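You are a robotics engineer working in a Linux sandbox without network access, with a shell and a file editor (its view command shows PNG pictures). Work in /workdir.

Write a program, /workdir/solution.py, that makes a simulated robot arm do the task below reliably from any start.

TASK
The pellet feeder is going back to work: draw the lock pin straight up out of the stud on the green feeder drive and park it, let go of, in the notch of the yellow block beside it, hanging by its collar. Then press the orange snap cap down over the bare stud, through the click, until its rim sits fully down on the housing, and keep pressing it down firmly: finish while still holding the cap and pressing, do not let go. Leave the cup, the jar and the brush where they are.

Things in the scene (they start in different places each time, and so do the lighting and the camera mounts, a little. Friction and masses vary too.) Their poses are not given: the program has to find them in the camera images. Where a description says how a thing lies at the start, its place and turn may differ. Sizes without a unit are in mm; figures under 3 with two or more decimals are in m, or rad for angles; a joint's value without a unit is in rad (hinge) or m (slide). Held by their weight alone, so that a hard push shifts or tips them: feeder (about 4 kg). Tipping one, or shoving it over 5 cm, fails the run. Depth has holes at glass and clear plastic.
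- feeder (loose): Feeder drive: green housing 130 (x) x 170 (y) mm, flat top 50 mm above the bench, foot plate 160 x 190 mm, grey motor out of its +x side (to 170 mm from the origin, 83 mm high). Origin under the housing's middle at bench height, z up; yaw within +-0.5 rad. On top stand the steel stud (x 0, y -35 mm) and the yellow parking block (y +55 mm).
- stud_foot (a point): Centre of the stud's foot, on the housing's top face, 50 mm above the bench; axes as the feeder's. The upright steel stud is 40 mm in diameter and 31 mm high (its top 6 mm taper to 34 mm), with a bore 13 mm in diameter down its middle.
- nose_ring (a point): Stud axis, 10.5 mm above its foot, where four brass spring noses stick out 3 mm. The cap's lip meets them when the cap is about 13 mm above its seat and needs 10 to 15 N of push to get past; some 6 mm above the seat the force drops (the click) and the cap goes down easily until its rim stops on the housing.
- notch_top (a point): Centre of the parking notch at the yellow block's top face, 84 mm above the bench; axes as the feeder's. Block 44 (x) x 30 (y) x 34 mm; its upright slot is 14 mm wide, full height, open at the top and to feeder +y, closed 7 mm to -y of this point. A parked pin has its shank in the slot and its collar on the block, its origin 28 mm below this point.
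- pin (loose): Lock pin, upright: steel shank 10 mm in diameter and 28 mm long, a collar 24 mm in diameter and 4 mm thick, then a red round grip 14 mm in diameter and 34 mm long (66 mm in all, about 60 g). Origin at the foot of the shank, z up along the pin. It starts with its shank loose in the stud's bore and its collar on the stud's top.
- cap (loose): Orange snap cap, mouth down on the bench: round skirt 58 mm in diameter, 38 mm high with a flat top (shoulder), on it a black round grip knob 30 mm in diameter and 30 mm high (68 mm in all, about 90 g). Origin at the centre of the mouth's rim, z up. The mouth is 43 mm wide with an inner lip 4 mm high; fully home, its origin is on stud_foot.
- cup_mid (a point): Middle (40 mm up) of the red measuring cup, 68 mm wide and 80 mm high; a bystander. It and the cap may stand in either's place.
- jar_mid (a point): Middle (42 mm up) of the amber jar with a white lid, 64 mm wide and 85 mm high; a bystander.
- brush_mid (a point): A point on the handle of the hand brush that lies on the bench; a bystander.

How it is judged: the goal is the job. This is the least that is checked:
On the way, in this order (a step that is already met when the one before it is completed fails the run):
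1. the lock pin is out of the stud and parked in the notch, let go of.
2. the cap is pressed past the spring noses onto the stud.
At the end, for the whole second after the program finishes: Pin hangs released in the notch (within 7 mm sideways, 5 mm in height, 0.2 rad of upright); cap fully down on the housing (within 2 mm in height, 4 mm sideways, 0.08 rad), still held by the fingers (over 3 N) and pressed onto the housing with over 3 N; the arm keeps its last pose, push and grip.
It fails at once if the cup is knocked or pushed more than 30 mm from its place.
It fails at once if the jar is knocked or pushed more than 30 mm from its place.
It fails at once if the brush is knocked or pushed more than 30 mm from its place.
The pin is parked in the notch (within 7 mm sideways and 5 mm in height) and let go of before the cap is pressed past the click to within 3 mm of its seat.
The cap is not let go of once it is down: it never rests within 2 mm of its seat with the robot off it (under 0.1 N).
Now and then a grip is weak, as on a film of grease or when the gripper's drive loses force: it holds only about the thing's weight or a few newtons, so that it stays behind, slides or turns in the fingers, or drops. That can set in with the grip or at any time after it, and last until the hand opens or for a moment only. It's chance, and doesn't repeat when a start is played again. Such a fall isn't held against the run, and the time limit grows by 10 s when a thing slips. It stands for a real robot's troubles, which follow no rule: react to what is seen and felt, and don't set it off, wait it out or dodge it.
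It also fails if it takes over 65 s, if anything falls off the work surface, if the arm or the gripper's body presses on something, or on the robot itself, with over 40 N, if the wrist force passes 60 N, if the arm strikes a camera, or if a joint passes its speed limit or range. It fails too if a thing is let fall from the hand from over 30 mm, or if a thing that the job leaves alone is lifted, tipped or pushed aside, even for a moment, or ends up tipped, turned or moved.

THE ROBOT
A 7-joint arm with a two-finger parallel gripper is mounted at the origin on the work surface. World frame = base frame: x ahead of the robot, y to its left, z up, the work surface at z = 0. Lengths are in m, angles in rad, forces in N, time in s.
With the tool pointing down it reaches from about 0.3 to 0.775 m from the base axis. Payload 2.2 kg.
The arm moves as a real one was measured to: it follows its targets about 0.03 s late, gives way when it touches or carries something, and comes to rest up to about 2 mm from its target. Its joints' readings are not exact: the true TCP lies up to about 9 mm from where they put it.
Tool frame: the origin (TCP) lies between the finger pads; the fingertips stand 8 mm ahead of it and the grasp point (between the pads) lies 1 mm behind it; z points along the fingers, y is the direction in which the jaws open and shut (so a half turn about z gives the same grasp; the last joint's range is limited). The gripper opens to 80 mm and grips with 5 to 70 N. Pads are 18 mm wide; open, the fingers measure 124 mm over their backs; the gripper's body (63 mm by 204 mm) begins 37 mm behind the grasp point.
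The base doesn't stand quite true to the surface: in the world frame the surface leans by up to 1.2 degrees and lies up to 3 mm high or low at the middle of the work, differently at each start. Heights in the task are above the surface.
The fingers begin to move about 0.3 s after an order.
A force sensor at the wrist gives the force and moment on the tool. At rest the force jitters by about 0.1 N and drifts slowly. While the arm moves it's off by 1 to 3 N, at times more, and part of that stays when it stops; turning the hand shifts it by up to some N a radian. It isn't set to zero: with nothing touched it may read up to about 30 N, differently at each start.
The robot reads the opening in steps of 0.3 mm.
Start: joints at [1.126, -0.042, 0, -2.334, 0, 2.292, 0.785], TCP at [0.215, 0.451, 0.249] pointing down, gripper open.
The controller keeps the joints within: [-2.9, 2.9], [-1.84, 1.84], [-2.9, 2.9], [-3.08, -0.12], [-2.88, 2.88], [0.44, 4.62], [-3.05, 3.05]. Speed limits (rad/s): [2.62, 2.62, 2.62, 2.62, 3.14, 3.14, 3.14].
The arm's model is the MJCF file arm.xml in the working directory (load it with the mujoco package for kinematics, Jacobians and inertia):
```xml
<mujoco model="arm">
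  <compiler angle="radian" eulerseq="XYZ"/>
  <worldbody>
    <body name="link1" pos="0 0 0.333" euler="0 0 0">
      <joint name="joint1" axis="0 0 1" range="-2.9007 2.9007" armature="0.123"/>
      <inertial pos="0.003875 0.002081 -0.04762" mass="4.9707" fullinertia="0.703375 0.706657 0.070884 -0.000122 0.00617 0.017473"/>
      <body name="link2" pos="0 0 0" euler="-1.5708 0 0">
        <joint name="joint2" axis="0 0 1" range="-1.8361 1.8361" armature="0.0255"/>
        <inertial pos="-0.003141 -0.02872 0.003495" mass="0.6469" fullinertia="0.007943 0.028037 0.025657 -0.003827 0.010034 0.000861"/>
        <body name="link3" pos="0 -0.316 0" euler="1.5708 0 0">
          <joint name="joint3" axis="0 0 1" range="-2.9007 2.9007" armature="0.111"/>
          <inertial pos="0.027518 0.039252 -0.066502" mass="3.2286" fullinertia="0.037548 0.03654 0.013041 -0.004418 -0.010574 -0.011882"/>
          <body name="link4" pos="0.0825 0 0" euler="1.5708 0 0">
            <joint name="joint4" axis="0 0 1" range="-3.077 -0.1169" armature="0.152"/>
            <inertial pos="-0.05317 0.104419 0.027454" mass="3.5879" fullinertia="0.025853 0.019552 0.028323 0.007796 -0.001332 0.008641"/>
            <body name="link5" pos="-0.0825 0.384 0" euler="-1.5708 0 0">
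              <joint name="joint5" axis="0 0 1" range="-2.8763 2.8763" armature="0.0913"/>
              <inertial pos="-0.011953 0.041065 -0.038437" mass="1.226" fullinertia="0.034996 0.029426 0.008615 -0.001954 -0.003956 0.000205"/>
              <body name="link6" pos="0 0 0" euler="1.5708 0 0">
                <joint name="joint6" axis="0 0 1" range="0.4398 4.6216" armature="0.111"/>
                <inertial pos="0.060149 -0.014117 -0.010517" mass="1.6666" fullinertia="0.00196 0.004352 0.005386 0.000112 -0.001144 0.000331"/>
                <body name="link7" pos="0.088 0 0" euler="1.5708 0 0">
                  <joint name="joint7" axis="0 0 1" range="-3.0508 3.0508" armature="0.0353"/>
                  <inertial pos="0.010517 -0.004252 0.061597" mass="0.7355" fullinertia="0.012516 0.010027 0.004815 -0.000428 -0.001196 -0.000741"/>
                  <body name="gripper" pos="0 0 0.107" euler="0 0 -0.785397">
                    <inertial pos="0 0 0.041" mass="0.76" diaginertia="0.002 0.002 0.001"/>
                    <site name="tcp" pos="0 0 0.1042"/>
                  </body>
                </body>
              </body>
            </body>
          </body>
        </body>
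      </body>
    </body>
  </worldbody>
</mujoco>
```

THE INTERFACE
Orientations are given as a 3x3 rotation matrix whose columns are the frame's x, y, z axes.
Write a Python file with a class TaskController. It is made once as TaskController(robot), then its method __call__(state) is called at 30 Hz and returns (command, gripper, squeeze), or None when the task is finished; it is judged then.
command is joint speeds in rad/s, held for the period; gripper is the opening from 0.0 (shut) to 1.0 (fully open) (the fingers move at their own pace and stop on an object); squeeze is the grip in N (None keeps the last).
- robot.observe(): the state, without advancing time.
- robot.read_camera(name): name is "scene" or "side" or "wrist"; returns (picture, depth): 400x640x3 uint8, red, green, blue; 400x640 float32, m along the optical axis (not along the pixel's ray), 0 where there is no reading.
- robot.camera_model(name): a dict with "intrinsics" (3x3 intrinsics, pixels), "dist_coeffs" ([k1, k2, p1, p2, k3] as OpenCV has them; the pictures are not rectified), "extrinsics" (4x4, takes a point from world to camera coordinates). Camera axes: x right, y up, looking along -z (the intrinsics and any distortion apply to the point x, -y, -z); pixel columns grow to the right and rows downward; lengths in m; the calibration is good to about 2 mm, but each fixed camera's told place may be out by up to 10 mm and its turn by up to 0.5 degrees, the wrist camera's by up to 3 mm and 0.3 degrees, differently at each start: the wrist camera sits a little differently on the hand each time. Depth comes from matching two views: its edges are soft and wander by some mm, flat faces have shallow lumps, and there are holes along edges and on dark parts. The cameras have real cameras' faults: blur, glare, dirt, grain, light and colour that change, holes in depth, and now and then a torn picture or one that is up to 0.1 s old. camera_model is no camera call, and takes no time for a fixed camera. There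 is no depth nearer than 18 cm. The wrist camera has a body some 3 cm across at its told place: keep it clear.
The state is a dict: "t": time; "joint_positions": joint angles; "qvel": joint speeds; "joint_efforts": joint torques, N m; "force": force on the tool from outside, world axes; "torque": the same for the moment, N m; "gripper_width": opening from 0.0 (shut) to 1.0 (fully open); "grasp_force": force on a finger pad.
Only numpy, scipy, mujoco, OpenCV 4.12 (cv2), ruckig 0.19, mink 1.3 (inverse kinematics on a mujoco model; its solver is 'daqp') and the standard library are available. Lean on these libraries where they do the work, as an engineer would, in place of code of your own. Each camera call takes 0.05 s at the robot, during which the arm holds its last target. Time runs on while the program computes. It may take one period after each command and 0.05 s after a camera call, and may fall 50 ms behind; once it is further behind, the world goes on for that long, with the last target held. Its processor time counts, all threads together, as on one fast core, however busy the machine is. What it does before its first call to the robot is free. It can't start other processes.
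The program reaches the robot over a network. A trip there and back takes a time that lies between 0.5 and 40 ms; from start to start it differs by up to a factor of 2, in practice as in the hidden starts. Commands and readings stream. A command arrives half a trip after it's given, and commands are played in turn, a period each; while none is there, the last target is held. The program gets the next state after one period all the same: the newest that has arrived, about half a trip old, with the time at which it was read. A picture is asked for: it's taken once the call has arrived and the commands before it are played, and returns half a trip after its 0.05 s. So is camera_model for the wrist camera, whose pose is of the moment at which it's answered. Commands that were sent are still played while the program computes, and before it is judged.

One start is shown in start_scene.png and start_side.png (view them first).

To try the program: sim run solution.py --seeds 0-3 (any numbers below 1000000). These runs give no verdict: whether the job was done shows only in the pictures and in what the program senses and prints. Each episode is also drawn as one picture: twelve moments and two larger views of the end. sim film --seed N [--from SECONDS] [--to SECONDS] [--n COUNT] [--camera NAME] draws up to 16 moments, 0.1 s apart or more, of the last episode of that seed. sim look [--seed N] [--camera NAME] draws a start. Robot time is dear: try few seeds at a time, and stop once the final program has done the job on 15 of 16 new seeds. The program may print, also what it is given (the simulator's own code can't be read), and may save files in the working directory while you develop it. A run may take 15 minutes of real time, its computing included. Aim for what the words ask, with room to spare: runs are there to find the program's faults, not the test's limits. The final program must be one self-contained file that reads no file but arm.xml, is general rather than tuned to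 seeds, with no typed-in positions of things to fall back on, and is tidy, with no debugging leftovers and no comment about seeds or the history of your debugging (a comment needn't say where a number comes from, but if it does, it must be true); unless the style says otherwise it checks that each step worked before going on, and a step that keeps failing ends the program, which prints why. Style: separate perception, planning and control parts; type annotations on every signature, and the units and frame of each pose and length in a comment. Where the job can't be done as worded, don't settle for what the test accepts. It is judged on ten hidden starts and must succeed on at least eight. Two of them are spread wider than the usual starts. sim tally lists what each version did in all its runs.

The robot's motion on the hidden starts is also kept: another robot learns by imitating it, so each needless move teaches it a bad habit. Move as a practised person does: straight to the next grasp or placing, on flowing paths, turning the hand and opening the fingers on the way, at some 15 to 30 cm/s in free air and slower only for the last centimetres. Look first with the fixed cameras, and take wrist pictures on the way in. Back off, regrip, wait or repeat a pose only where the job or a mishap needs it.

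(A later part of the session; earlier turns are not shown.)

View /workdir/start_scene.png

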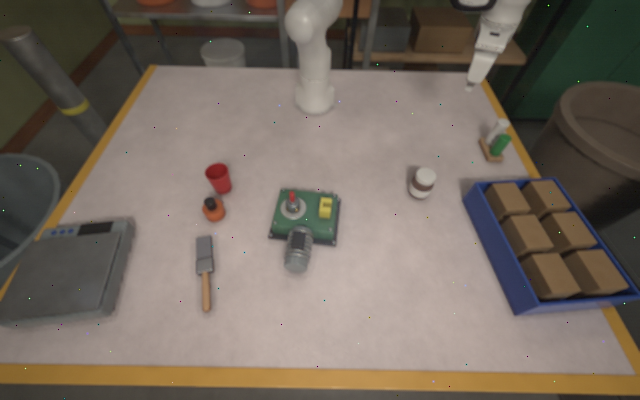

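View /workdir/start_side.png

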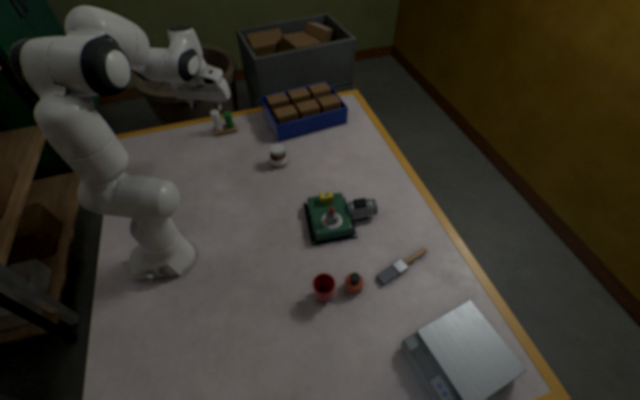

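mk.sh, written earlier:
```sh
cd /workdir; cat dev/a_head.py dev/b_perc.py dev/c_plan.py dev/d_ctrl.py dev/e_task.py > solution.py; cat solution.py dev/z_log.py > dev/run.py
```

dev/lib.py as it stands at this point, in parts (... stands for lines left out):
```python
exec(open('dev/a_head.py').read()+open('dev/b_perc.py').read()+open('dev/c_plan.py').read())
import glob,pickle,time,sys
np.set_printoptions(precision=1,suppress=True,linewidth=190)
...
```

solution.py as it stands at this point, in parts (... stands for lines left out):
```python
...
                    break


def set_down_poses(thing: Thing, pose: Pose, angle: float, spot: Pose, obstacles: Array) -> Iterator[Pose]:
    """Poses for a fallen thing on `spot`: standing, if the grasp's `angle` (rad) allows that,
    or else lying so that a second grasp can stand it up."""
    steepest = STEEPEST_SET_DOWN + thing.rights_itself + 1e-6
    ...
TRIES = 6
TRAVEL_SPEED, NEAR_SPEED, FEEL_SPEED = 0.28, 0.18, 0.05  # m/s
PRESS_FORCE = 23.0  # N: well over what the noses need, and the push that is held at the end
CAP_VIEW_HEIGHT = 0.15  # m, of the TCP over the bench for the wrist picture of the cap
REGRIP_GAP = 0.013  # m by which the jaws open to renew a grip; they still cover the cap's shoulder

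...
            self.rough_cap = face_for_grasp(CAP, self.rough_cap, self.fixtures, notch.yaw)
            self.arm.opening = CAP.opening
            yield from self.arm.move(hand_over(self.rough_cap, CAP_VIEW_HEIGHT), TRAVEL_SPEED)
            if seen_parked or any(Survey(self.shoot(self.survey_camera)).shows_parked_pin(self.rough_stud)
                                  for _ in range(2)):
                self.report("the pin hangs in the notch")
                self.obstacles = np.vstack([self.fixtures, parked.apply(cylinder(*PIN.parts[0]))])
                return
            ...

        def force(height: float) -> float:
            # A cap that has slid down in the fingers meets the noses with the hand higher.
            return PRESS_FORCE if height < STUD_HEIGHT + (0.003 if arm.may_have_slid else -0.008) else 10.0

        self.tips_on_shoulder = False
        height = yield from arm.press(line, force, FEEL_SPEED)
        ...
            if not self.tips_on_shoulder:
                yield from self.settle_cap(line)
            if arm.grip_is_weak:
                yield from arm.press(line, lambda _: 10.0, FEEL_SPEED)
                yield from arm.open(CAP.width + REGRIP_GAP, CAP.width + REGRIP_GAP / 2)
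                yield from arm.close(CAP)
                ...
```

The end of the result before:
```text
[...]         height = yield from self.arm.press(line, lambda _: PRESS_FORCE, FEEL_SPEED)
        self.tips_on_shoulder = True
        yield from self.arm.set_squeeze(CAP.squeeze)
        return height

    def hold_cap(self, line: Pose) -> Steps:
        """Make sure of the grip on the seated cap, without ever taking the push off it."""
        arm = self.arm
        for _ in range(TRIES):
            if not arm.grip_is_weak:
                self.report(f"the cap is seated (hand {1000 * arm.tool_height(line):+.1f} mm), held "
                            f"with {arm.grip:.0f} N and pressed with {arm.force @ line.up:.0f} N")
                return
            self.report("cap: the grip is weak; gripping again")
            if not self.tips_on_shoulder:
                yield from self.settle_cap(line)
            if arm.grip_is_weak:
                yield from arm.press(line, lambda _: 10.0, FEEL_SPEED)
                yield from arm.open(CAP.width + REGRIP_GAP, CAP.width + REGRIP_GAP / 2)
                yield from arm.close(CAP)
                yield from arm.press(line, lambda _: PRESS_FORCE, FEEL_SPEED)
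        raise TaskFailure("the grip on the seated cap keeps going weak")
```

```bash
cd /workdir; python - <<'E'
s=open('dev/e_task.py').read()
s=s.replace('''            if seen_parked or any(Survey(self.shoot(self.survey_camera)).shows_parked_pin(self.rough_stud)
                                  for _ in range(2)):
''','''            surveys = (Survey(self.shoot(self.survey_camera)) for _ in range(2))
            if seen_parked or any(survey.shows_parked_pin(self.rough_stud) for survey in surveys):
''').replace('''            return PRESS_FORCE if height < STUD_HEIGHT + (0.003 if arm.may_have_slid else -0.008) else 10.0
''','''            over_stud = height < STUD_HEIGHT + (0.003 if arm.may_have_slid else -0.008)
            return PRESS_FORCE if over_stud else LIGHT_FORCE
''').replace("lambda _: 10.0","lambda _: LIGHT_FORCE").replace("CAP_VIEW_HEIGHT = 0.15","LIGHT_FORCE = 10.0  # N: enough to slide the cap down the stud's taper, or to keep it down\nCAP_VIEW_HEIGHT = 0.15")
open('dev/e_task.py','w').write(s)
s=open('dev/c_plan.py').read()
s=s.replace("def set_down_poses(thing: Thing, pose: Pose, angle: float, spot: Pose, obstacles: Array) -> Iterator[Pose]:","def set_down_poses(thing: Thing, pose: Pose, angle: float, spot: Pose,\n                   obstacles: Array) -> Iterator[Pose]:")
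open('dev/c_plan.py','w').write(s)
E
sh dev/mk.sh; wc -l dev/[a-e]_*.py; sed -n '1,/^# Control/p' solution.py | head -480
```

```bash
cd /workdir; sed -n '1,/^# Control/p' solution.py | tail -n +481
```

```text
  136 dev/a_head.py
  415 dev/b_perc.py
  270 dev/c_plan.py
  234 dev/d_ctrl.py
   53 dev/e_base.py
  390 dev/e_task.py
 1498 total
"""Park the feeder's lock pin in its notch, then press the snap cap home and hold it.

The file has four parts: perception (pictures to poses), planning (poses to paths),
control (paths to joint speeds) and the task, which strings them together.

Units are m, rad, N and s. Points and poses are in the world (base) frame unless a
comment names another; "height" is measured from the bench or the face named.
"""
from __future__ import annotations

from collections import deque
from dataclasses import dataclass, replace
from itertools import islice
from typing import Any, Callable, Generator, Iterator, Optional

import cv2
import mink
import mujoco
import numpy as np
import ruckig
from scipy.optimize import least_squares
from scipy.spatial import cKDTree
from scipy.spatial.transform import Rotation

cv2.setNumThreads(1)

Array = np.ndarray
State = dict[str, Any]
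Steps = Generator[None, None, Any]  # an activity that yields once per control period

PERIOD = 1.0 / 30.0  # s

# Feeder, m, in the feeder's frame.
HOUSING_SIZE = (0.130, 0.170)
HOUSING_HEIGHT = 0.050
STUD_Y = -0.035
STUD_HEIGHT = 0.031  # above the housing
STUD_TO_NOTCH = 0.090  # along y
BLOCK_SIZE = (0.044, 0.030, 0.034)
DISC_RADIUS = 0.036  # the flat steel disc round the stud's foot, as the wrist camera shows it

# Pin and cap, m; heights are from each one's origin along its own z.
SHANK_RADIUS, SHANK_LENGTH = 0.005, 0.028
COLLAR_RADIUS, COLLAR_TOP = 0.012, 0.032
GRIP_RADIUS, PIN_LENGTH = 0.007, 0.066
SKIRT_RADIUS, SKIRT_HEIGHT = 0.029, 0.038
KNOB_RADIUS, CAP_HEIGHT = 0.015, 0.068

# Gripper, m, in the tool frame.
FULL_OPENING = 0.080
FINGERTIP = 0.008  # ahead of the TCP
FINGER_HALF_WIDTH, FINGER_THICKNESS = 0.010, 0.022
BODY_HALF_SIZE = (0.032, 0.102)


@dataclass(frozen=True)
class Thing:
    """A round thing to be handled: its shape, its colour and how it is taken from above."""

    name: str
    parts: tuple[tuple[float, float, float], ...]  # cylinders: radius, bottom, top (m); coloured first
    hues: tuple[float, float]  # degrees, of the coloured part
    grasp_height: float  # m, of the TCP above the origin
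    width: float  # m, of the part that is gripped
    opening: float  # m, of the jaws on the way in and out
    squeeze: float  # N
    rights_itself: float  # rad: it is safe to let go of it standing at this tilt


# The fingertips stop 6 mm short of the pin's collar and of the cap's shoulder.
PIN = Thing("pin", ((GRIP_RADIUS, COLLAR_TOP, PIN_LENGTH), (COLLAR_RADIUS, SHANK_LENGTH, COLLAR_TOP),
                    (SHANK_RADIUS, 0.0, SHANK_LENGTH)),
            (-25.0, 12.0), COLLAR_TOP + FINGERTIP + 0.006, 2 * GRIP_RADIUS, 0.034, 50.0, 0.0)
CAP = Thing("cap", ((SKIRT_RADIUS, 0.0, SKIRT_HEIGHT), (KNOB_RADIUS, SKIRT_HEIGHT, CAP_HEIGHT)),
            (8.0, 36.0), SKIRT_HEIGHT + FINGERTIP + 0.006, 2 * KNOB_RADIUS, 0.050, 60.0, 0.3)
CAP_BY_SKIRT = replace(CAP, grasp_height=0.014, width=2 * SKIRT_RADIUS, opening=0.078)


class TaskFailure(Exception):
    """A step cannot be done; the text says why."""


class Mishap(Exception):
    """A step went wrong in a way that another try may mend; the text says how."""


@dataclass(frozen=True)
class Pose:
    """A frame in its parent frame: origin (m) and axes (the matrix's columns)."""

    position: Array
    axes: Array

    def apply(self, points: Any) -> Array:
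        """Points (m) of this frame in the parent frame."""
        return np.asarray(points) @ self.axes.T + self.position

    def local(self, points: Any) -> Array:
        """Points (m) of the parent frame in this frame."""
        return (np.asarray(points) - self.position) @ self.axes

    def shifted(self, x: float = 0.0, y: float = 0.0, z: float = 0.0) -> Pose:
        """This frame moved along its own axes (m)."""
        return Pose(self.apply([x, y, z]), self.axes)

    def raised(self, z: float) -> Pose:
        """This frame moved along its parent's z axis (m)."""
        return Pose(self.position + [0.0, 0.0, z], self.axes)

    def turned(self, axis: str, angle: float) -> Pose:
        """This frame turned about one of its own axes (rad)."""
        return Pose(self.position, self.axes @ Rotation.from_euler(axis, angle).as_matrix())

    def inverse(self) -> Pose:
        return Pose(-self.position @ self.axes, self.axes.T)

    def __matmul__(self, other: Pose) -> Pose:
        return Pose(self.apply(other.position), self.axes @ other.axes)

    @property
    def up(self) -> Array:
        return self.axes[:, 2]

    @property
    def yaw(self) -> float:
        return float(np.arctan2(self.axes[1, 0], self.axes[0, 0]))


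def axes_from(up: Array, yaw: float) -> Array:
    """Axes with z along `up` and x as near as can be to the heading `yaw` (rad)."""
    z = up / np.linalg.norm(up)
    y = np.cross(z, [np.cos(yaw), np.sin(yaw), 0.0])
    y /= np.linalg.norm(y)
    return np.column_stack([np.cross(y, z), y, z])


# ======================================================================================
# Perception
# ======================================================================================


class Lens:
    """A camera's projection. Camera frame: x right, y up, looking along -z."""

    def __init__(self, model: dict[str, Any]) -> None:
        self.matrix = np.asarray(model["intrinsics"], float)
        self.distortion = np.asarray(model["dist_coeffs"], float)
        coarse = np.stack(np.meshgrid(np.arange(160), np.arange(100)), -1) * 4.0 + 1.5
        flat = cv2.undistortPoints(coarse.reshape(-1, 1, 2), self.matrix, self.distortion)
        flat = cv2.resize(flat.reshape(100, 160, 2).astype(np.float32), (640, 400))
        # Each pixel's ray, camera frame, scaled to a depth of 1.
        self.rays = np.dstack([flat[..., 0], -flat[..., 1], -np.ones((400, 640), np.float32)])

    def project(self, points: Array) -> Array:
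        """Pixels (column, row) of points (m, camera frame)."""
        pixels, _ = cv2.projectPoints(points * [1.0, -1.0, -1.0], np.zeros(3), np.zeros(3),
                                      self.matrix, self.distortion)
        return pixels[:, 0]


@dataclass(frozen=True)
class Shot:
    """A picture, its depth (m) and the camera's pose in the world when it was taken."""

    picture: Array
    depth: Array
    lens: Lens
    camera: Pose

    def project(self, points: Array) -> Array:
        """Pixels (column, row) of world points (m)."""
        return self.lens.project(self.camera.local(points))

    def cloud(self, stride: int = 1) -> tuple[Array, Array]:
        """World points (m) and colours of the pixels that have depth."""
        cut = np.s_[2:-2:stride, 2:-2:stride]
        depth = self.depth[cut]
        valid = depth > 0
        points = self.camera.apply(self.lens.rays[cut][valid] * depth[valid][:, None])
        return points, cv2.medianBlur(self.picture, 3)[cut][valid].astype(np.float32)


def tint(colours: Array, weights: tuple[float, float, float]) -> Array:
    """A weighted sum of red, green and blue, as a share of the brightness."""
    colours = colours.astype(np.float32)
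    return (colours @ np.float32(weights)) / (colours @ np.ones(3, np.float32) + 20.0)


GREEN = (-0.5, 1.0, -0.5)
NOT_GREEN = (0.5, -1.0, 0.5)
RED = (1.0, -1.0, 0.0)
WARM = (1.0, 0.0, -1.0)  # yellow and orange


def has_colour_of(thing: Thing, colours: Array) -> Array:
    """Which colours could be those of the thing's coloured part."""
    hue, saturation, _ = cv2.cvtColor(np.float32(colours)[None], cv2.COLOR_RGB2HSV)[0].T
    return between((hue + 180.0) % 360.0 - 180.0, *thing.hues) & (saturation > 0.3)


def fit_plane(points: Array, tolerances: tuple[float, ...]) -> Pose:
    """The near-level plane that most points (m) lie on, as a frame with z along its normal."""
    points = points[::max(1, len(points) // 3000)]
    centre = np.median(points, axis=0)
    design = np.column_stack([points[:, :2] - centre[:2], np.ones(len(points))])
    plane = np.array([0.0, 0.0, centre[2]])
    for tolerance in tolerances:
        near = np.abs(points[:, 2] - design @ plane) < tolerance
        plane = np.linalg.lstsq(design[near], points[near, 2], rcond=None)[0]
    return Pose(np.array([centre[0], centre[1], plane[2]]),
                axes_from(np.array([-plane[0], -plane[1], 1.0]), 0.0))


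def clusters(points: Array, cell: float, least: int) -> list[Array]:
    """Groups of at least `least` points that touch on an x-y grid of `cell` (m), largest first."""
    if len(points) < least:
        return []
    rows, columns = ((points[:, :2] - points[:, :2].min(axis=0)) / cell).astype(int).T
    grid = np.zeros((rows.max() + 1, columns.max() + 1), np.uint8)
    grid[rows, columns] = 1
    labels = cv2.connectedComponents(grid)[1][rows, columns]
    sizes = np.bincount(labels)
    return [points[labels == label] for label in np.argsort(-sizes) if sizes[label] >= least]


def within(points: Array, centre: Array, radius: float) -> Array:
    """Which points lie within `radius` (m) of `centre`, in x and y."""
    return np.hypot(points[:, 0] - centre[0], points[:, 1] - centre[1]) < radius


def between(values: Array, low: float, high: float) -> Array:
    return (values > low) & (values < high)


class Survey:
    """A fixed camera's view of the work area: good to about a centimetre."""

    def __init__(self, shot: Shot) -> None:
        points, colours = shot.cloud()
        inside = (between(np.hypot(points[:, 0], points[:, 1]), 0.25, 0.88) & (points[:, 0] > 0.15)
                  & (np.abs(points[:, 1]) < 0.55) & between(points[:, 2], -0.05, 0.18))
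        if inside.sum() < 3000:
            raise TaskFailure("a fixed camera does not show the bench")
        self.bench = fit_plane(points[inside], (0.02, 0.01, 0.005))
        self.points = self.bench.local(points[inside])  # m, bench frame: z is the height
        white = np.median(colours[inside][np.abs(self.points[:, 2]) < 0.005][::10], axis=0)
        self.colours = colours[inside] * (160.0 / np.maximum(white, 1.0))

    def find_stud(self) -> Optional[Pose]:
        """The stud's foot with the feeder's axes, from the outline of the green housing."""
        height = self.points[:, 2]
        top = np.abs(height - HOUSING_HEIGHT) < 0.009
        green = top & (tint(self.colours, GREEN) > 0.015)
        patches = clusters(self.points[green], 0.008, 150)
        if not patches:
            return None
        centre = patches[0][:, :2].mean(axis=0)
        votes = 1.0 * green + 0.3 * top - 1.0 * (height < 0.025)
        near = within(self.points, centre, 0.15)
        flat, votes = self.points[near, :2] - centre, votes[near]
        cell, count = 0.0025, 121
        window = tuple(int(round(size / cell)) | 1 for size in HOUSING_SIZE[::-1])
        best = (-np.inf, np.zeros(2), 0.0)
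        for yaw in np.arange(-0.9, 0.9, 0.025):
            turn = np.array([[np.cos(yaw), -np.sin(yaw)], [np.sin(yaw), np.cos(yaw)]])
            cells = np.rint(flat @ turn / cell).astype(int) + count // 2
            grid = np.bincount(cells[:, 0] * count + cells[:, 1], votes, count * count)
            score = cv2.boxFilter(grid.reshape(count, count), -1, window, normalize=False,
                                  borderType=cv2.BORDER_CONSTANT)
            if score.max() > best[0]:
                peak = np.array(np.unravel_index(score.argmax(), score.shape)) - count // 2
                best = (score.max(), centre + turn @ peak * cell, yaw)
        housing = self.bench.shifted(*best[1], HOUSING_HEIGHT).turned("z", best[2])
        return housing.shifted(y=STUD_Y)

    def find_cap(self) -> Optional[Pose]:
        """The origin of the cap where it stands: a narrow knob on a warm-coloured skirt."""
        height = self.points[:, 2]
        best: tuple[float, Optional[Pose]] = (0.0, None)
        for knob in clusters(self.points[height > 0.053], 0.005, 12):
            centre = np.median(knob[:, :2], axis=0)
            if (np.mean(within(knob, centre, KNOB_RADIUS + 0.006)) < 0.8
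                    or abs(np.percentile(knob[:, 2], 90) - CAP_HEIGHT) > 0.010):
                continue
            skirt = within(self.points, centre, SKIRT_RADIUS + 0.005) & between(height, 0.012, 0.045)
            around = within(self.points, centre, 0.06) & ~within(self.points, centre, 0.04)
            if skirt.sum() < 40 or np.mean(height[around] < 0.03) < 0.5:
                continue
            warmth = float(np.median(tint(self.colours[skirt], WARM)))
            if warmth > max(0.06, best[0]):
                best = (warmth, self.bench.shifted(*centre))
        return best[1]

    def shows_parked_pin(self, stud: Pose) -> bool:
        """Whether the pin's grip stands on the block, given the stud's foot by this camera."""
        local = stud.shifted(0.0, STUD_TO_NOTCH, BLOCK_SIZE[2]).local(self.bench.apply(self.points))
        grip = within(local, np.zeros(2), 0.018) & (local[:, 2] > 0.012)
        return bool(grip.sum() >= 15 and np.median(tint(self.colours[grip], RED)) > 0.04
                    and abs(np.percentile(local[grip, 2], 90) - (PIN_LENGTH - SHANK_LENGTH)) < 0.009)

    def find_strays(self, thing: Thing, known: Array) -> list[Array]:
        """World points (m) where the thing's colour shows, other than on or under `known` points."""
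        radius, bottom, top = thing.parts[0]
        coloured = has_colour_of(thing, self.colours) & between(self.points[:, 2], 0.004, 0.16)
        tree = cKDTree(np.vstack([known - [0.0, 0.0, drop] for drop in np.arange(0.0, 0.08, 0.01)]))
        least = int(2e4 * radius * (top - bottom)) + 2
        return [self.bench.apply(patch.mean(axis=0))
                for patch in clusters(self.points[coloured], 0.005, least)
                if patch[:, 2].max() > radius
                and np.median(tree.query(self.bench.apply(patch))[0]) > 0.012
                and np.ptp(patch[:, :2], axis=0).max() < 2.0 * radius + top - bottom + 0.01]

    def obstacles(self) -> Array:
        """World points (m) on top of all that stands on the bench, less the specks."""
        tall = self.points[self.points[:, 2] > 0.011]
        tall = tall[np.argsort(-tall[:, 2])]
        _, first, counts = np.unique(np.rint(tall[:, :2] / 0.006).astype(int) @ [1000, 1],
                                     return_index=True, return_counts=True)
        return self.bench.apply(tall[first[counts >= 2]])


def cylinder(radius: float, bottom: float, top: float) -> Array:
    """Points (m) on the two end circles of a cylinder about z."""
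    angles = np.linspace(0.0, 2.0 * np.pi, 32, endpoint=False)
    ring = radius * np.column_stack([np.cos(angles), np.sin(angles)])
    return np.vstack([np.column_stack([ring, np.full(len(ring), z)]) for z in (bottom, top)])


BLOCK_CORNERS = np.array([[x, y, z] for x in (-0.5, 0.5) for y in (-0.5, 0.5)
                          for z in (-1.0, 0.0)]) * BLOCK_SIZE  # m, from the notch's top


def fit_outline(shot: Shot, colour: tuple[float, float, float], shape: Callable[[Array], Array],
                spread: tuple[float, ...], reach: int = 16) -> tuple[Array, float]:
    """Fit a convex thing's outline to the edges where its colour ends in the picture.

    `shape` gives the thing's corners (m, world) for a vector of unknowns, which start at 0 and
    are expected within `spread`; edges are sought within `reach` pixels.
    Returns the unknowns and the share of the outline in view that lies on an edge.
    """
    scale = np.append(spread, 1.0)  # the last unknown is the blur's widening, in pixels
    unknowns = np.zeros(len(scale))
    share = 0.0
    for span in (reach, reach // 2, 5, 4):
        corners = shot.project(shape(unknowns[:-1]))
        hull = cv2.convexHull(corners.astype(np.float32), returnPoints=False)[:, 0]
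        following = np.roll(hull, -1)
        sides = corners[following] - corners[hull]
        ends = np.cumsum(np.linalg.norm(sides, axis=1))
        place = np.interp((np.arange(120) + 0.5) / 120 * ends[-1], np.append(0.0, ends),
                          np.arange(len(hull) + 1))
        side, fraction = place.astype(int), (place % 1.0)[:, None]
        normals = sides[side][:, ::-1] * [1.0, -1.0]
        normals /= np.linalg.norm(normals, axis=1, keepdims=True)

        def samples(pixels: Array) -> Array:
            return pixels[hull[side]] * (1.0 - fraction) + pixels[following[side]] * fraction

        points = samples(corners)
        steps = np.arange(-span - 1, span + 2)
        lines = (points[:, None] + steps[:, None] * normals[:, None]).astype(np.float32)
        in_view = ((lines > 1.0) & (lines < [638.0, 398.0])).all(axis=(1, 2))
        if in_view.sum() < 15:
            return unknowns[:-1], 0.0
        profiles = tint(cv2.remap(shot.picture, lines, None, cv2.INTER_LINEAR), colour)
        profiles = cv2.GaussianBlur(profiles, (5, 3), 1.0)
        drop = profiles[:, :-2] - profiles[:, 2:]
        weight = np.maximum(drop - 0.7 * drop.max(axis=1, keepdims=True), 0.0) + 1e-9
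        weight *= np.abs(np.arange(drop.shape[1]) - drop.argmax(axis=1)[:, None]) <= 2
        offsets = weight @ steps[1:-1] / weight.sum(axis=1) - unknowns[-1]
        found = in_view & (drop.max(axis=1) > 0.008)

        nudges = np.diag(0.01 * scale)[:-1, :-1]
        slopes = [((samples(shot.project(shape(unknowns[:-1] + nudge))) - points) * normals)
                  .sum(axis=1) / 0.01 for nudge in nudges]
        jacobian = np.column_stack(slopes + [np.ones(len(points))])
        change = np.zeros(len(scale))  # in units of `scale`
        for softness in np.geomspace(span, 0.8, 6):
            trust = found / (1.0 + ((offsets - jacobian @ change) / softness) ** 2) ** 2
            normal = jacobian.T @ (jacobian * trust[:, None]) + 4.0 * np.eye(len(scale))
            change = np.linalg.solve(normal, jacobian.T @ (offsets * trust) - 4.0 * unknowns / scale)
        unknowns += change * scale
        share = (found & (np.abs(offsets - jacobian @ change) < 1.5)).sum() / in_view.sum()
    return unknowns[:-1], float(share)


def fit_standing(shot: Shot, colour: tuple[float, float, float], corners: Array, guess: Pose,
                 reach: int = 16) -> Optional[Pose]:
    """Slide a thing (corners in m, in its own frame) in its x and y until its outline fits."""
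    shift, share = fit_outline(shot, colour, lambda u: guess.shifted(*u).apply(corners),
                               (0.01, 0.01), reach)
    return guess.shifted(*shift) if share > 0.55 else None


@dataclass(frozen=True)
class Feeder:
    """The stud's foot and the notch's top, both with the feeder's axes."""

    stud: Pose
    notch: Pose


def locate_feeder(shot: Shot, guess: Pose) -> Optional[Feeder]:
    """Measure the feeder in a wrist picture, given the stud's foot to within 3 cm."""
    points, colours = shot.cloud(3)
    rough = guess.local(points)
    face = (within(rough, np.array([0.0, -STUD_Y]), 0.10) & (np.abs(rough[:, 2]) < 0.02)
            & (tint(colours, GREEN) > 0.02))
    if face.sum() < 500:
        return None
    plane = fit_plane(points[face], (0.008, 0.003, 0.0015))
    top = Pose(plane.apply(plane.local(guess.position) * [1.0, 1.0, 0.0]),
               axes_from(plane.up, guess.yaw))
    local = top.local(points)
    stud = within(local, np.zeros(2), 0.045) & between(local[:, 2], 0.028, 0.040)
    block = (within(local, np.array([0.0, STUD_TO_NOTCH]), 0.05)
             & (np.abs(local[:, 2] - BLOCK_SIZE[2]) < 0.003) & (tint(colours, WARM) > 0.07))
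    if stud.sum() < 30 or block.sum() < 30:
        return None
    stud_xy, block_xy = (np.percentile(local[part, :2], [3, 97], axis=0).mean(axis=0)
                         for part in (stud, block))
    foot = fit_standing(shot, NOT_GREEN, cylinder(DISC_RADIUS, 0.0, 0.0)[:32],
                        top.shifted(*stud_xy), 24)
    if foot is None:
        return None

    def facing(frame: Pose, point: Array) -> Pose:
        x, y, _ = frame.local(point)
        return frame.turned("z", float(np.arctan2(-x, y)))

    foot = facing(foot, top.apply([*block_xy, 0.0]))
    notch = fit_standing(shot, WARM, BLOCK_CORNERS, foot.shifted(0.0, STUD_TO_NOTCH, BLOCK_SIZE[2]))
    if notch is None:
        return None
    foot = facing(foot, notch.position)
    if abs(foot.local(notch.position)[1] - STUD_TO_NOTCH) > 0.003:
        return None
    return Feeder(foot, Pose(notch.position, foot.axes))


def refine_pin(shot: Shot, guess: Pose) -> Optional[Pose]:
    """The origin of the upright pin in a wrist picture, if it is within some mm of `guess`."""
    pin = fit_standing(shot, RED, cylinder(*PIN.parts[0]), guess, 20)
    if pin is None:
        return None
    axis = pin.apply(np.linspace([0.0, 0.0, COLLAR_TOP], [0.0, 0.0, PIN_LENGTH], 15))
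    colours = cv2.remap(shot.picture, shot.project(axis)[None].astype(np.float32), None,
                        cv2.INTER_LINEAR)
    return pin if np.median(tint(colours, RED)) > 0.06 else None


def refine_cap(shot: Shot, guess: Pose) -> Optional[Pose]:
    """The origin of the upright cap in a wrist picture, if it is within some mm of `guess`."""
    return fit_standing(shot, WARM, cylinder(*CAP.parts[0]), guess)


def locate_cap(shot: Shot, guess: Pose) -> Optional[Pose]:
    """The origin of the cap on the bench in a wrist picture, given it to within 3 cm."""
    points, colours = shot.cloud(3)
    rough = guess.local(points)
    ground = np.abs(rough[:, 2]) < 0.018
    if ground.sum() < 500:
        return None
    plane = fit_plane(points[ground], (0.008, 0.003, 0.0015))
    base = Pose(plane.apply(plane.local(guess.position) * [1.0, 1.0, 0.0]),
                axes_from(plane.up, guess.yaw))
    local = base.local(points)
    level = (within(local, np.zeros(2), 0.065) & (np.abs(local[:, 2] - SKIRT_HEIGHT) < 0.0025)
             & (tint(colours, WARM) > 0.06))
    shoulders = clusters(local[level], 0.002, 150)
    if not shoulders:
        return None
    centre, _ = cv2.minEnclosingCircle(shoulders[0][:, :2].astype(np.float32))
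    return refine_cap(shot, base.shifted(*centre))


def surface_distance(parts: tuple[tuple[float, float, float], ...], origin: Array, axis: Array,
                     points: Array) -> Array:
    """How far (m) points lie outside a stack of cylinders about `axis`; negative inside."""
    along = (points - origin) @ axis
```

```text
    out = np.linalg.norm(points - origin - along[:, None] * axis, axis=1)
    return np.min([np.maximum(out - radius, np.abs(along - (bottom + top) / 2) - (top - bottom) / 2)
                   for radius, bottom, top in parts], axis=0)


def fit_cylinders(parts: tuple[tuple[float, float, float], ...], origin: Array, axis: Array,
                  points: Array) -> tuple[float, Array, Array]:
    """Move a stack of cylinders onto points; returns the share that fits, its origin and axis."""
    points = points[::max(1, len(points) // 250)]

    def residuals(values: Array) -> Array:
        length = np.linalg.norm(values[3:])
        return np.append(surface_distance(parts, values[:3], values[3:] / length, points),
                         length - 0.03)

    fit = least_squares(residuals, np.append(origin, 0.03 * axis), loss="soft_l1", f_scale=0.001,
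                        x_scale=0.01, max_nfev=25)
    return float(np.mean(np.abs(fit.fun) < 0.0018)), fit.x[:3], fit.x[3:] / np.linalg.norm(fit.x[3:])


@dataclass(frozen=True)
class Sighting:
    """A thing at any tilt, with its x axis pointing downhill, and the world points (m) round it."""

    pose: Pose
    clutter: Array


def locate_fallen(shot: Shot, thing: Thing) -> Optional[Sighting]:
    """Find the thing anywhere in a wrist picture, however it lies, from its depth."""
    points, colours = shot.cloud(2)
    coloured = has_colour_of(thing, colours)
    radius, bottom, top = thing.parts[0]
    middle = (bottom + top) / 2
    starts = [np.array([0.0, 0.0, 1.0])] + [np.array([np.cos(angle), np.sin(angle), 0.0])
                                            for angle in np.arange(6) * np.pi / 6]
    for patch in clusters(points[coloured], 0.003, int(4e5 * radius * (top - bottom)))[:4]:
        centre = patch.mean(axis=0)
        if np.percentile(np.linalg.norm(patch - centre, axis=1), 90) > radius + (top - bottom) / 2:
            continue
        away = centre - shot.camera.position
        centre = centre + 0.6 * radius * away / np.linalg.norm(away)
        centred = ((radius, bottom - middle, top - middle),)
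        share, centre, axis = max((fit_cylinders(centred, centre, start, patch) for start in starts),
                                  key=lambda fit: fit[0])
        # The uncoloured parts, once the level it lies on is left out, tell which end is which.
        near = np.linalg.norm(points - centre, axis=1) < 0.065
        plain = points[near & ~coloured]
        if share < 0.55 or len(plain) < 100:
            continue
        level = np.bincount(((plain[:, 2] - plain[:, 2].min()) / 0.003).astype(int)).argmax()
        plain = plain[np.abs(plain[:, 2] - plain[:, 2].min() - 0.003 * (level + 0.5)) > 0.004]
        hits = [np.abs(surface_distance(thing.parts[1:], centre - middle * end, end, plain)) < 0.002
                for end in (axis, -axis)]
        best = int(hits[1].sum() > hits[0].sum())
        axis = axis * (1 - 2 * best)
        if hits[best].sum() < 0.05 * len(patch) or axis[2] < -0.7:
            continue
        _, origin, axis = fit_cylinders(thing.parts, centre - middle * axis, axis,
                                        np.vstack([patch, plain[hits[best]]]))
        side = np.cross([0.0, 0.0, 1.0], axis) + [0.0, 1e-9, 0.0]
        side /= np.linalg.norm(side)
        # Close to the thing, depth edges are smeared: only smooth surfaces count as clutter there.
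        steps = cv2.morphologyEx(shot.depth, cv2.MORPH_GRADIENT, np.ones((5, 5), np.uint8))
        smooth, _ = replace(shot, depth=shot.depth * (steps < 0.004)).cloud(3)
        clutter = np.vstack([cloud[between(surface_distance(thing.parts, origin, axis, cloud), *span)]
                             for cloud, span in ((smooth, (0.005, 0.022)), (points[::3], (0.022, 1.0)))])
        return Sighting(Pose(origin, np.column_stack([np.cross(side, axis), side, axis])), clutter)
    return None


# ======================================================================================
# Planning
# ======================================================================================

TOOL_DOWN = Pose(np.zeros(3), np.diag([1.0, -1.0, -1.0]))  # tool in an upright thing's frame


def hand_over(thing: Pose, height: float) -> Pose:
    """The tool pointing down the thing's z axis, its TCP `height` (m) above the origin."""
    return thing.shifted(z=height) @ TOOL_DOWN


def view_over(bench: Pose, place: Array) -> Pose:
    """The tool pose for a wrist picture of what lies at `place` (m), on the bench or the housing.

    `bench` is the frame on the bench under the stud, with the feeder's axes.
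    """
    x, y, _ = bench.local(place)
    on_housing = np.hypot(x, y + STUD_Y) < 0.11
    return hand_over(bench.shifted(x, y, HOUSING_HEIGHT * on_housing), 0.17)


class Leg:
    """A straight move and a turn, with a jerk-limited timing from rest to rest."""

    def __init__(self, start: Pose, goal: Pose, speed: float) -> None:
        """`speed` is the TCP's highest, m/s."""
        self.shift = goal.position - start.position  # m
        self.turn = Rotation.from_matrix(goal.axes @ start.axes.T).as_rotvec()  # rad
        angle = max(float(np.linalg.norm(self.turn)), 1e-4)
        # In m; a turn counts as the way that the ends of the gripper's body go.
        self.length = max(float(np.linalg.norm(self.shift)), 0.1 * angle, 1e-4)
        request = ruckig.InputParameter(1)
        request.target_position = [1.0]
        # Tilting the hand swings the wrist joints far more than turning it about the vertical does.
        tilt = max(float(np.linalg.norm(self.turn[:2])), 1e-4)
        request.max_velocity = [min(speed / self.length, 1.3 / angle, 0.7 / tilt)]
        request.max_acceleration = [min(0.9 / self.length, 4.0 / angle)]
        request.max_jerk = [min(4.0 / self.length, 20.0 / angle)]
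        self.timing = ruckig.Trajectory(1)
        ruckig.Ruckig(1).calculate(request, self.timing)
        self.time_left = self.timing.duration  # s
        self.share_left = 1.0

    def advance(self) -> None:
        self.time_left = max(self.time_left - PERIOD, 0.0)
        self.share_left = 1.0 - self.timing.at_time(self.timing.duration - self.time_left)[0][0]


class BrakingLeg(Leg):
    """Takes a moving TCP to rest along its line of travel."""

    DURATION = 0.15  # s

    def __init__(self, velocity: Array) -> None:
        """`velocity` is the TCP's, m/s."""
        self.shift = velocity * self.DURATION / 2.0
        self.turn = np.zeros(3)
        self.length = float(np.linalg.norm(self.shift))
        self.time_left, self.share_left = self.DURATION, 1.0

    def advance(self) -> None:
        self.time_left = max(self.time_left - PERIOD, 0.0)
        self.share_left = (self.time_left / self.DURATION) ** 2


class Path:
    """The tool's planned motion: legs that overlap in time, which rounds their corners."""

    def __init__(self, start: Pose) -> None:
        self.goal = start
        self.legs: list[Leg] = []
        self.velocity = np.zeros(3)  # m/s, from the legs

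    def add(self, goal: Pose, speed: float) -> None:
        """Start a leg now, from the last goal to this one, at up to `speed` (m/s)."""
        self.legs.append(Leg(self.goal, goal, speed))
        self.goal = goal

    def nudge(self, shift: Array) -> None:
        """Move the whole path by a small step (m)."""
        self.goal = Pose(self.goal.position + shift, self.goal.axes)

    def brake(self) -> None:
        """Give up the running legs and come to rest."""
        self.goal, self.legs = self.pose(), [BrakingLeg(self.velocity)]
        self.nudge(self.legs[0].shift)

    def advance(self) -> None:
        self.velocity = np.zeros(3)
        for leg in self.legs:
            before = leg.share_left
            leg.advance()
            self.velocity += (before - leg.share_left) * leg.shift / PERIOD
        self.legs = [leg for leg in self.legs if leg.time_left > 0.0]

    def pose(self) -> Pose:
        """Where the tool should be now."""
        position, axes = self.goal.position, self.goal.axes
        for leg in reversed(self.legs):
            position = position - leg.share_left * leg.shift
            axes = Rotation.from_rotvec(-leg.share_left * leg.turn).as_matrix() @ axes
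        return Pose(position, axes)

    def distance_left(self) -> float:
        """Of all running legs together, m."""
        return sum(leg.share_left * leg.length for leg in self.legs)

    def time_left(self) -> float:
        return max((leg.time_left for leg in self.legs), default=0.0)


def face_for_grasp(thing: Thing, pose: Pose, obstacles: Array, yaw: float) -> Pose:
    """An upright thing's frame, turned as near to `yaw` (rad) as leaves the hand room to take it.

    `obstacles` are world points (m).
    """
    near = obstacles[within(obstacles, pose.position, 0.16)]
    near = near[pose.local(near)[:, 2] > thing.grasp_height - FINGERTIP - 0.005]
    finger_size = (FINGER_HALF_WIDTH, thing.opening / 2 + FINGER_THICKNESS)

    def cost(turn: float) -> float:
        local = Pose(pose.position, axes_from(pose.up, yaw + turn)).local(near)
        finger_gap, body_gap = (
            np.linalg.norm(np.maximum(np.abs(points[:, :2]) - size, 0.0), axis=1).min(initial=1.0)
            for points, size in ((local, finger_size),
                                 (local[local[:, 2] > thing.grasp_height + 0.015], BODY_HALF_SIZE)))
        return abs(turn) + 300.0 * max(0.018 - finger_gap, 0.0) + 150.0 * max(0.012 - body_gap, 0.0)

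    turn = min(np.linspace(-np.pi / 2, np.pi / 2, 31), key=cost)
    return Pose(pose.position, axes_from(pose.up, yaw + turn))


def carry_height(start: Array, end: Pose, radius: float, obstacles: Array) -> float:
    """The height (m) in `end` of the tallest obstacle within `radius` (m) of the way from `start`."""
    local, way = end.local(obstacles), end.local(start)[:2]
    share = np.clip(local[:, :2] @ way / max(way @ way, 1e-9), 0.0, 1.0)
    beside = np.linalg.norm(local[:, :2] - share[:, None] * way, axis=1) < radius
    return float(local[beside, 2].max(initial=0.0))


def free_spots(bench: Pose, obstacles: Array, near: Array) -> list[Pose]:
    """Clear places on the bench in easy reach, x pointing away from the base, nearest first."""
    tree, spots = cKDTree(obstacles[:, :2]), []
    for reach in (0.40, 0.47, 0.54, 0.61):
        for bearing in np.arange(-0.75, 0.76, 0.125):
            flat = reach * np.array([np.cos(bearing), np.sin(bearing), 0.0])
            if tree.query(flat[:2])[0] > 0.09:
                spots.append(Pose(bench.apply(bench.local(flat) * [1.0, 1.0, 0.0]),
                                  axes_from(bench.up, bearing)))
    return sorted(spots, key=lambda spot: float(np.linalg.norm(spot.position - near)))


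def hand_collides(tool: Pose, opening: float, obstacles: Array, bench: Pose) -> bool:
    """Whether the hand, with a margin, would touch the bench or world points (m)."""
    half = opening / 2
    boxes = np.array([  # lowest and highest corner, m, tool frame
        [[-0.011, -half - 0.014, -0.012], [0.011, half + 0.014, FINGERTIP + 0.001]],  # fingertips
        [[-0.014, -half - 0.025, -0.038], [0.014, half + 0.025, -0.012]],  # fingers
        [[-0.038, -0.110, -0.110], [0.038, 0.110, -0.033]],  # body
        [[0.057, -0.035, -0.110], [0.107, 0.015, -0.060]],  # camera
        [[-0.062, -0.062, -0.280], [0.062, 0.062, -0.110]]])  # wrist
    lowest = np.min(boxes[1:] * (bench.up @ tool.axes), axis=1).sum(axis=1)
    if bench.local(tool.position)[2] + lowest.min() < 0.0:
        return True
    local = tool.local(obstacles)
    return sum(((local > low) & (local < high)).all(axis=1).sum() for low, high in boxes) >= 4


SWING_HEIGHT = 0.19  # m above the bench: a tilted hand can turn here, over everything on it
STEEPEST_SET_DOWN = np.radians(77.0)  # from pointing down; beyond it the wrist nears the bench


def swing(start: Pose, goal: Pose) -> list[Pose]:
    """Tool poses up to `goal` that turn the hand the way round that its last joint allows."""
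    def heading(tool: Pose) -> tuple[float, float]:
        bearing = float(np.arctan2(tool.position[1], tool.position[0]))
        yaw = float(np.arctan2(tool.axes[0, 1], -tool.axes[1, 1]))
        return bearing, (yaw - bearing + 2.36) % (2.0 * np.pi) - 2.36

    first, last = np.array(heading(start)), np.array(heading(goal))
    if abs(last[1] - first[1]) < 0.6:
        return [goal]
    # A steeply tilted hand is only turned while it points down.
    shares = np.linspace(0.0, 1.0, 2 + int(abs(last[1] - first[1]) / 2.2))
    shares = shares[int(start.up[2] < -0.65):len(shares) - int(goal.up[2] < -0.65)]
    return [Pose(start.position + share * (goal.position - start.position), TOOL_DOWN.axes)
            .turned("z", -float(np.sum(first + share * (last - first)))) for share in shares] + [goal]


def fallen_grasps(thing: Thing, pose: Pose, obstacles: Array,
                  bench: Pose) -> Iterator[tuple[Thing, Pose, float]]:
    """Free grasps of a fallen thing, best first: the grip, the tool pose, the tool's angle to its axis.

    The angle (rad) is infinite for a grasp that can move the thing but not stand it up.
    """
    ways = [(thing, 0.0), (thing, np.pi)]
    if thing is CAP:
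        ways += [(CAP_BY_SKIRT, 0.0), (CAP_BY_SKIRT, np.pi)]
    for grip, flip in ways:
        angles = (0, 20, 40, 55, 65, 71, 77, 85, 93, 100) if grip is thing else (90, 105, 120, 135, 75)
        for angle in np.radians(angles):
            frame = pose.shifted(z=grip.grasp_height + 0.005).turned("y", -angle) @ TOOL_DOWN
            if frame.up[2] > -0.75:
                continue
            for short in (0.0, 0.003, 0.0055):
                pick = frame.shifted(z=-short).turned("z", flip)
                above = pick.shifted(z=-0.035)
                if not any(hand_collides(tool, grip.opening, obstacles, bench) for tool in
                           (pick, pick.shifted(z=-0.015), above, pick.raised(0.02), above.raised(0.04))):
                    yield grip, pick, angle if grip is thing and not flip else np.inf
                    break


def set_down_poses(thing: Thing, pose: Pose, angle: float, spot: Pose,
                   obstacles: Array) -> Iterator[Pose]:
    """Poses for a fallen thing on `spot`: standing, if the grasp's `angle` (rad) allows that,
    or else lying so that a second grasp can stand it up."""
    steepest = STEEPEST_SET_DOWN + thing.rights_itself + 1e-6
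    outline = np.vstack([cylinder(*part) for part in thing.parts])
    stands = angle < steepest
    tilt = max(angle - STEEPEST_SET_DOWN, 0.0) if stands else float(np.arccos(pose.up[2]))
    # The hand points to the arm's left: that keeps the wrist high and its joints in range.
    for heading in np.radians([90, 65, 115]):
        placed = spot.turned("z", heading).turned("y", tilt)
        placed = placed.raised(-float(spot.local(placed.apply(outline))[:, 2].min()))
        if stands or any(second < steepest for _, _, second in
                         islice(fallen_grasps(thing, placed, obstacles, spot), 1)):
            yield placed


@dataclass(frozen=True)
class Regrasp:
    """Tool poses that take a fallen thing and set it down in a better pose."""

    grip: Thing
    reach: list[Pose]  # the last one is the grasp
    carry: list[Pose]  # the last one has the thing on the bench
    leave: list[Pose]  # the last one looks down on it
    place: Pose  # the thing's new pose


def plan_regrasp(thing: Thing, sighting: Sighting, start: Pose, obstacles: Array, bench: Pose,
                 can_follow: Callable[[list[Pose]], bool]) -> Optional[Regrasp]:
    """The first way to right a fallen thing that is free and that the arm can follow from `start`."""
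    def aloft(tool: Pose) -> Pose:
        return tool.raised(SWING_HEIGHT - bench.local(tool.position)[2])

    pose = sighting.pose
    around = np.vstack([sighting.clutter, obstacles[~within(obstacles, pose.position, 0.07)]])
    spots = free_spots(bench, obstacles, pose.position)
    for grip, pick, angle in fallen_grasps(thing, pose, around, bench):
        above = pick.shifted(z=-0.035)
        reach = swing(start, aloft(above)) + [above, pick]
        if not can_follow(reach):
            continue
        places = ((spot, place, place @ pose.inverse() @ pick)
                  for spot in spots for place in set_down_poses(thing, pose, angle, spot, obstacles))
        free = ((spot, place, put) for spot, place, put in places
                if not any(hand_collides(tool, grip.opening + 0.02, obstacles, bench)
                           for tool in (put, put.shifted(z=-0.045))))
        for spot, place, put in islice(free, 4):
            back = put.shifted(z=-0.045)
            carry = [aloft(pick)] + swing(aloft(pick), aloft(put)) + [put]
            leave = [back, aloft(back)] + swing(aloft(back), view_over(bench, spot.position))
            if can_follow(reach + carry + leave):
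                return Regrasp(grip, reach, carry, leave, place)
    return None


# ======================================================================================
# Control
```

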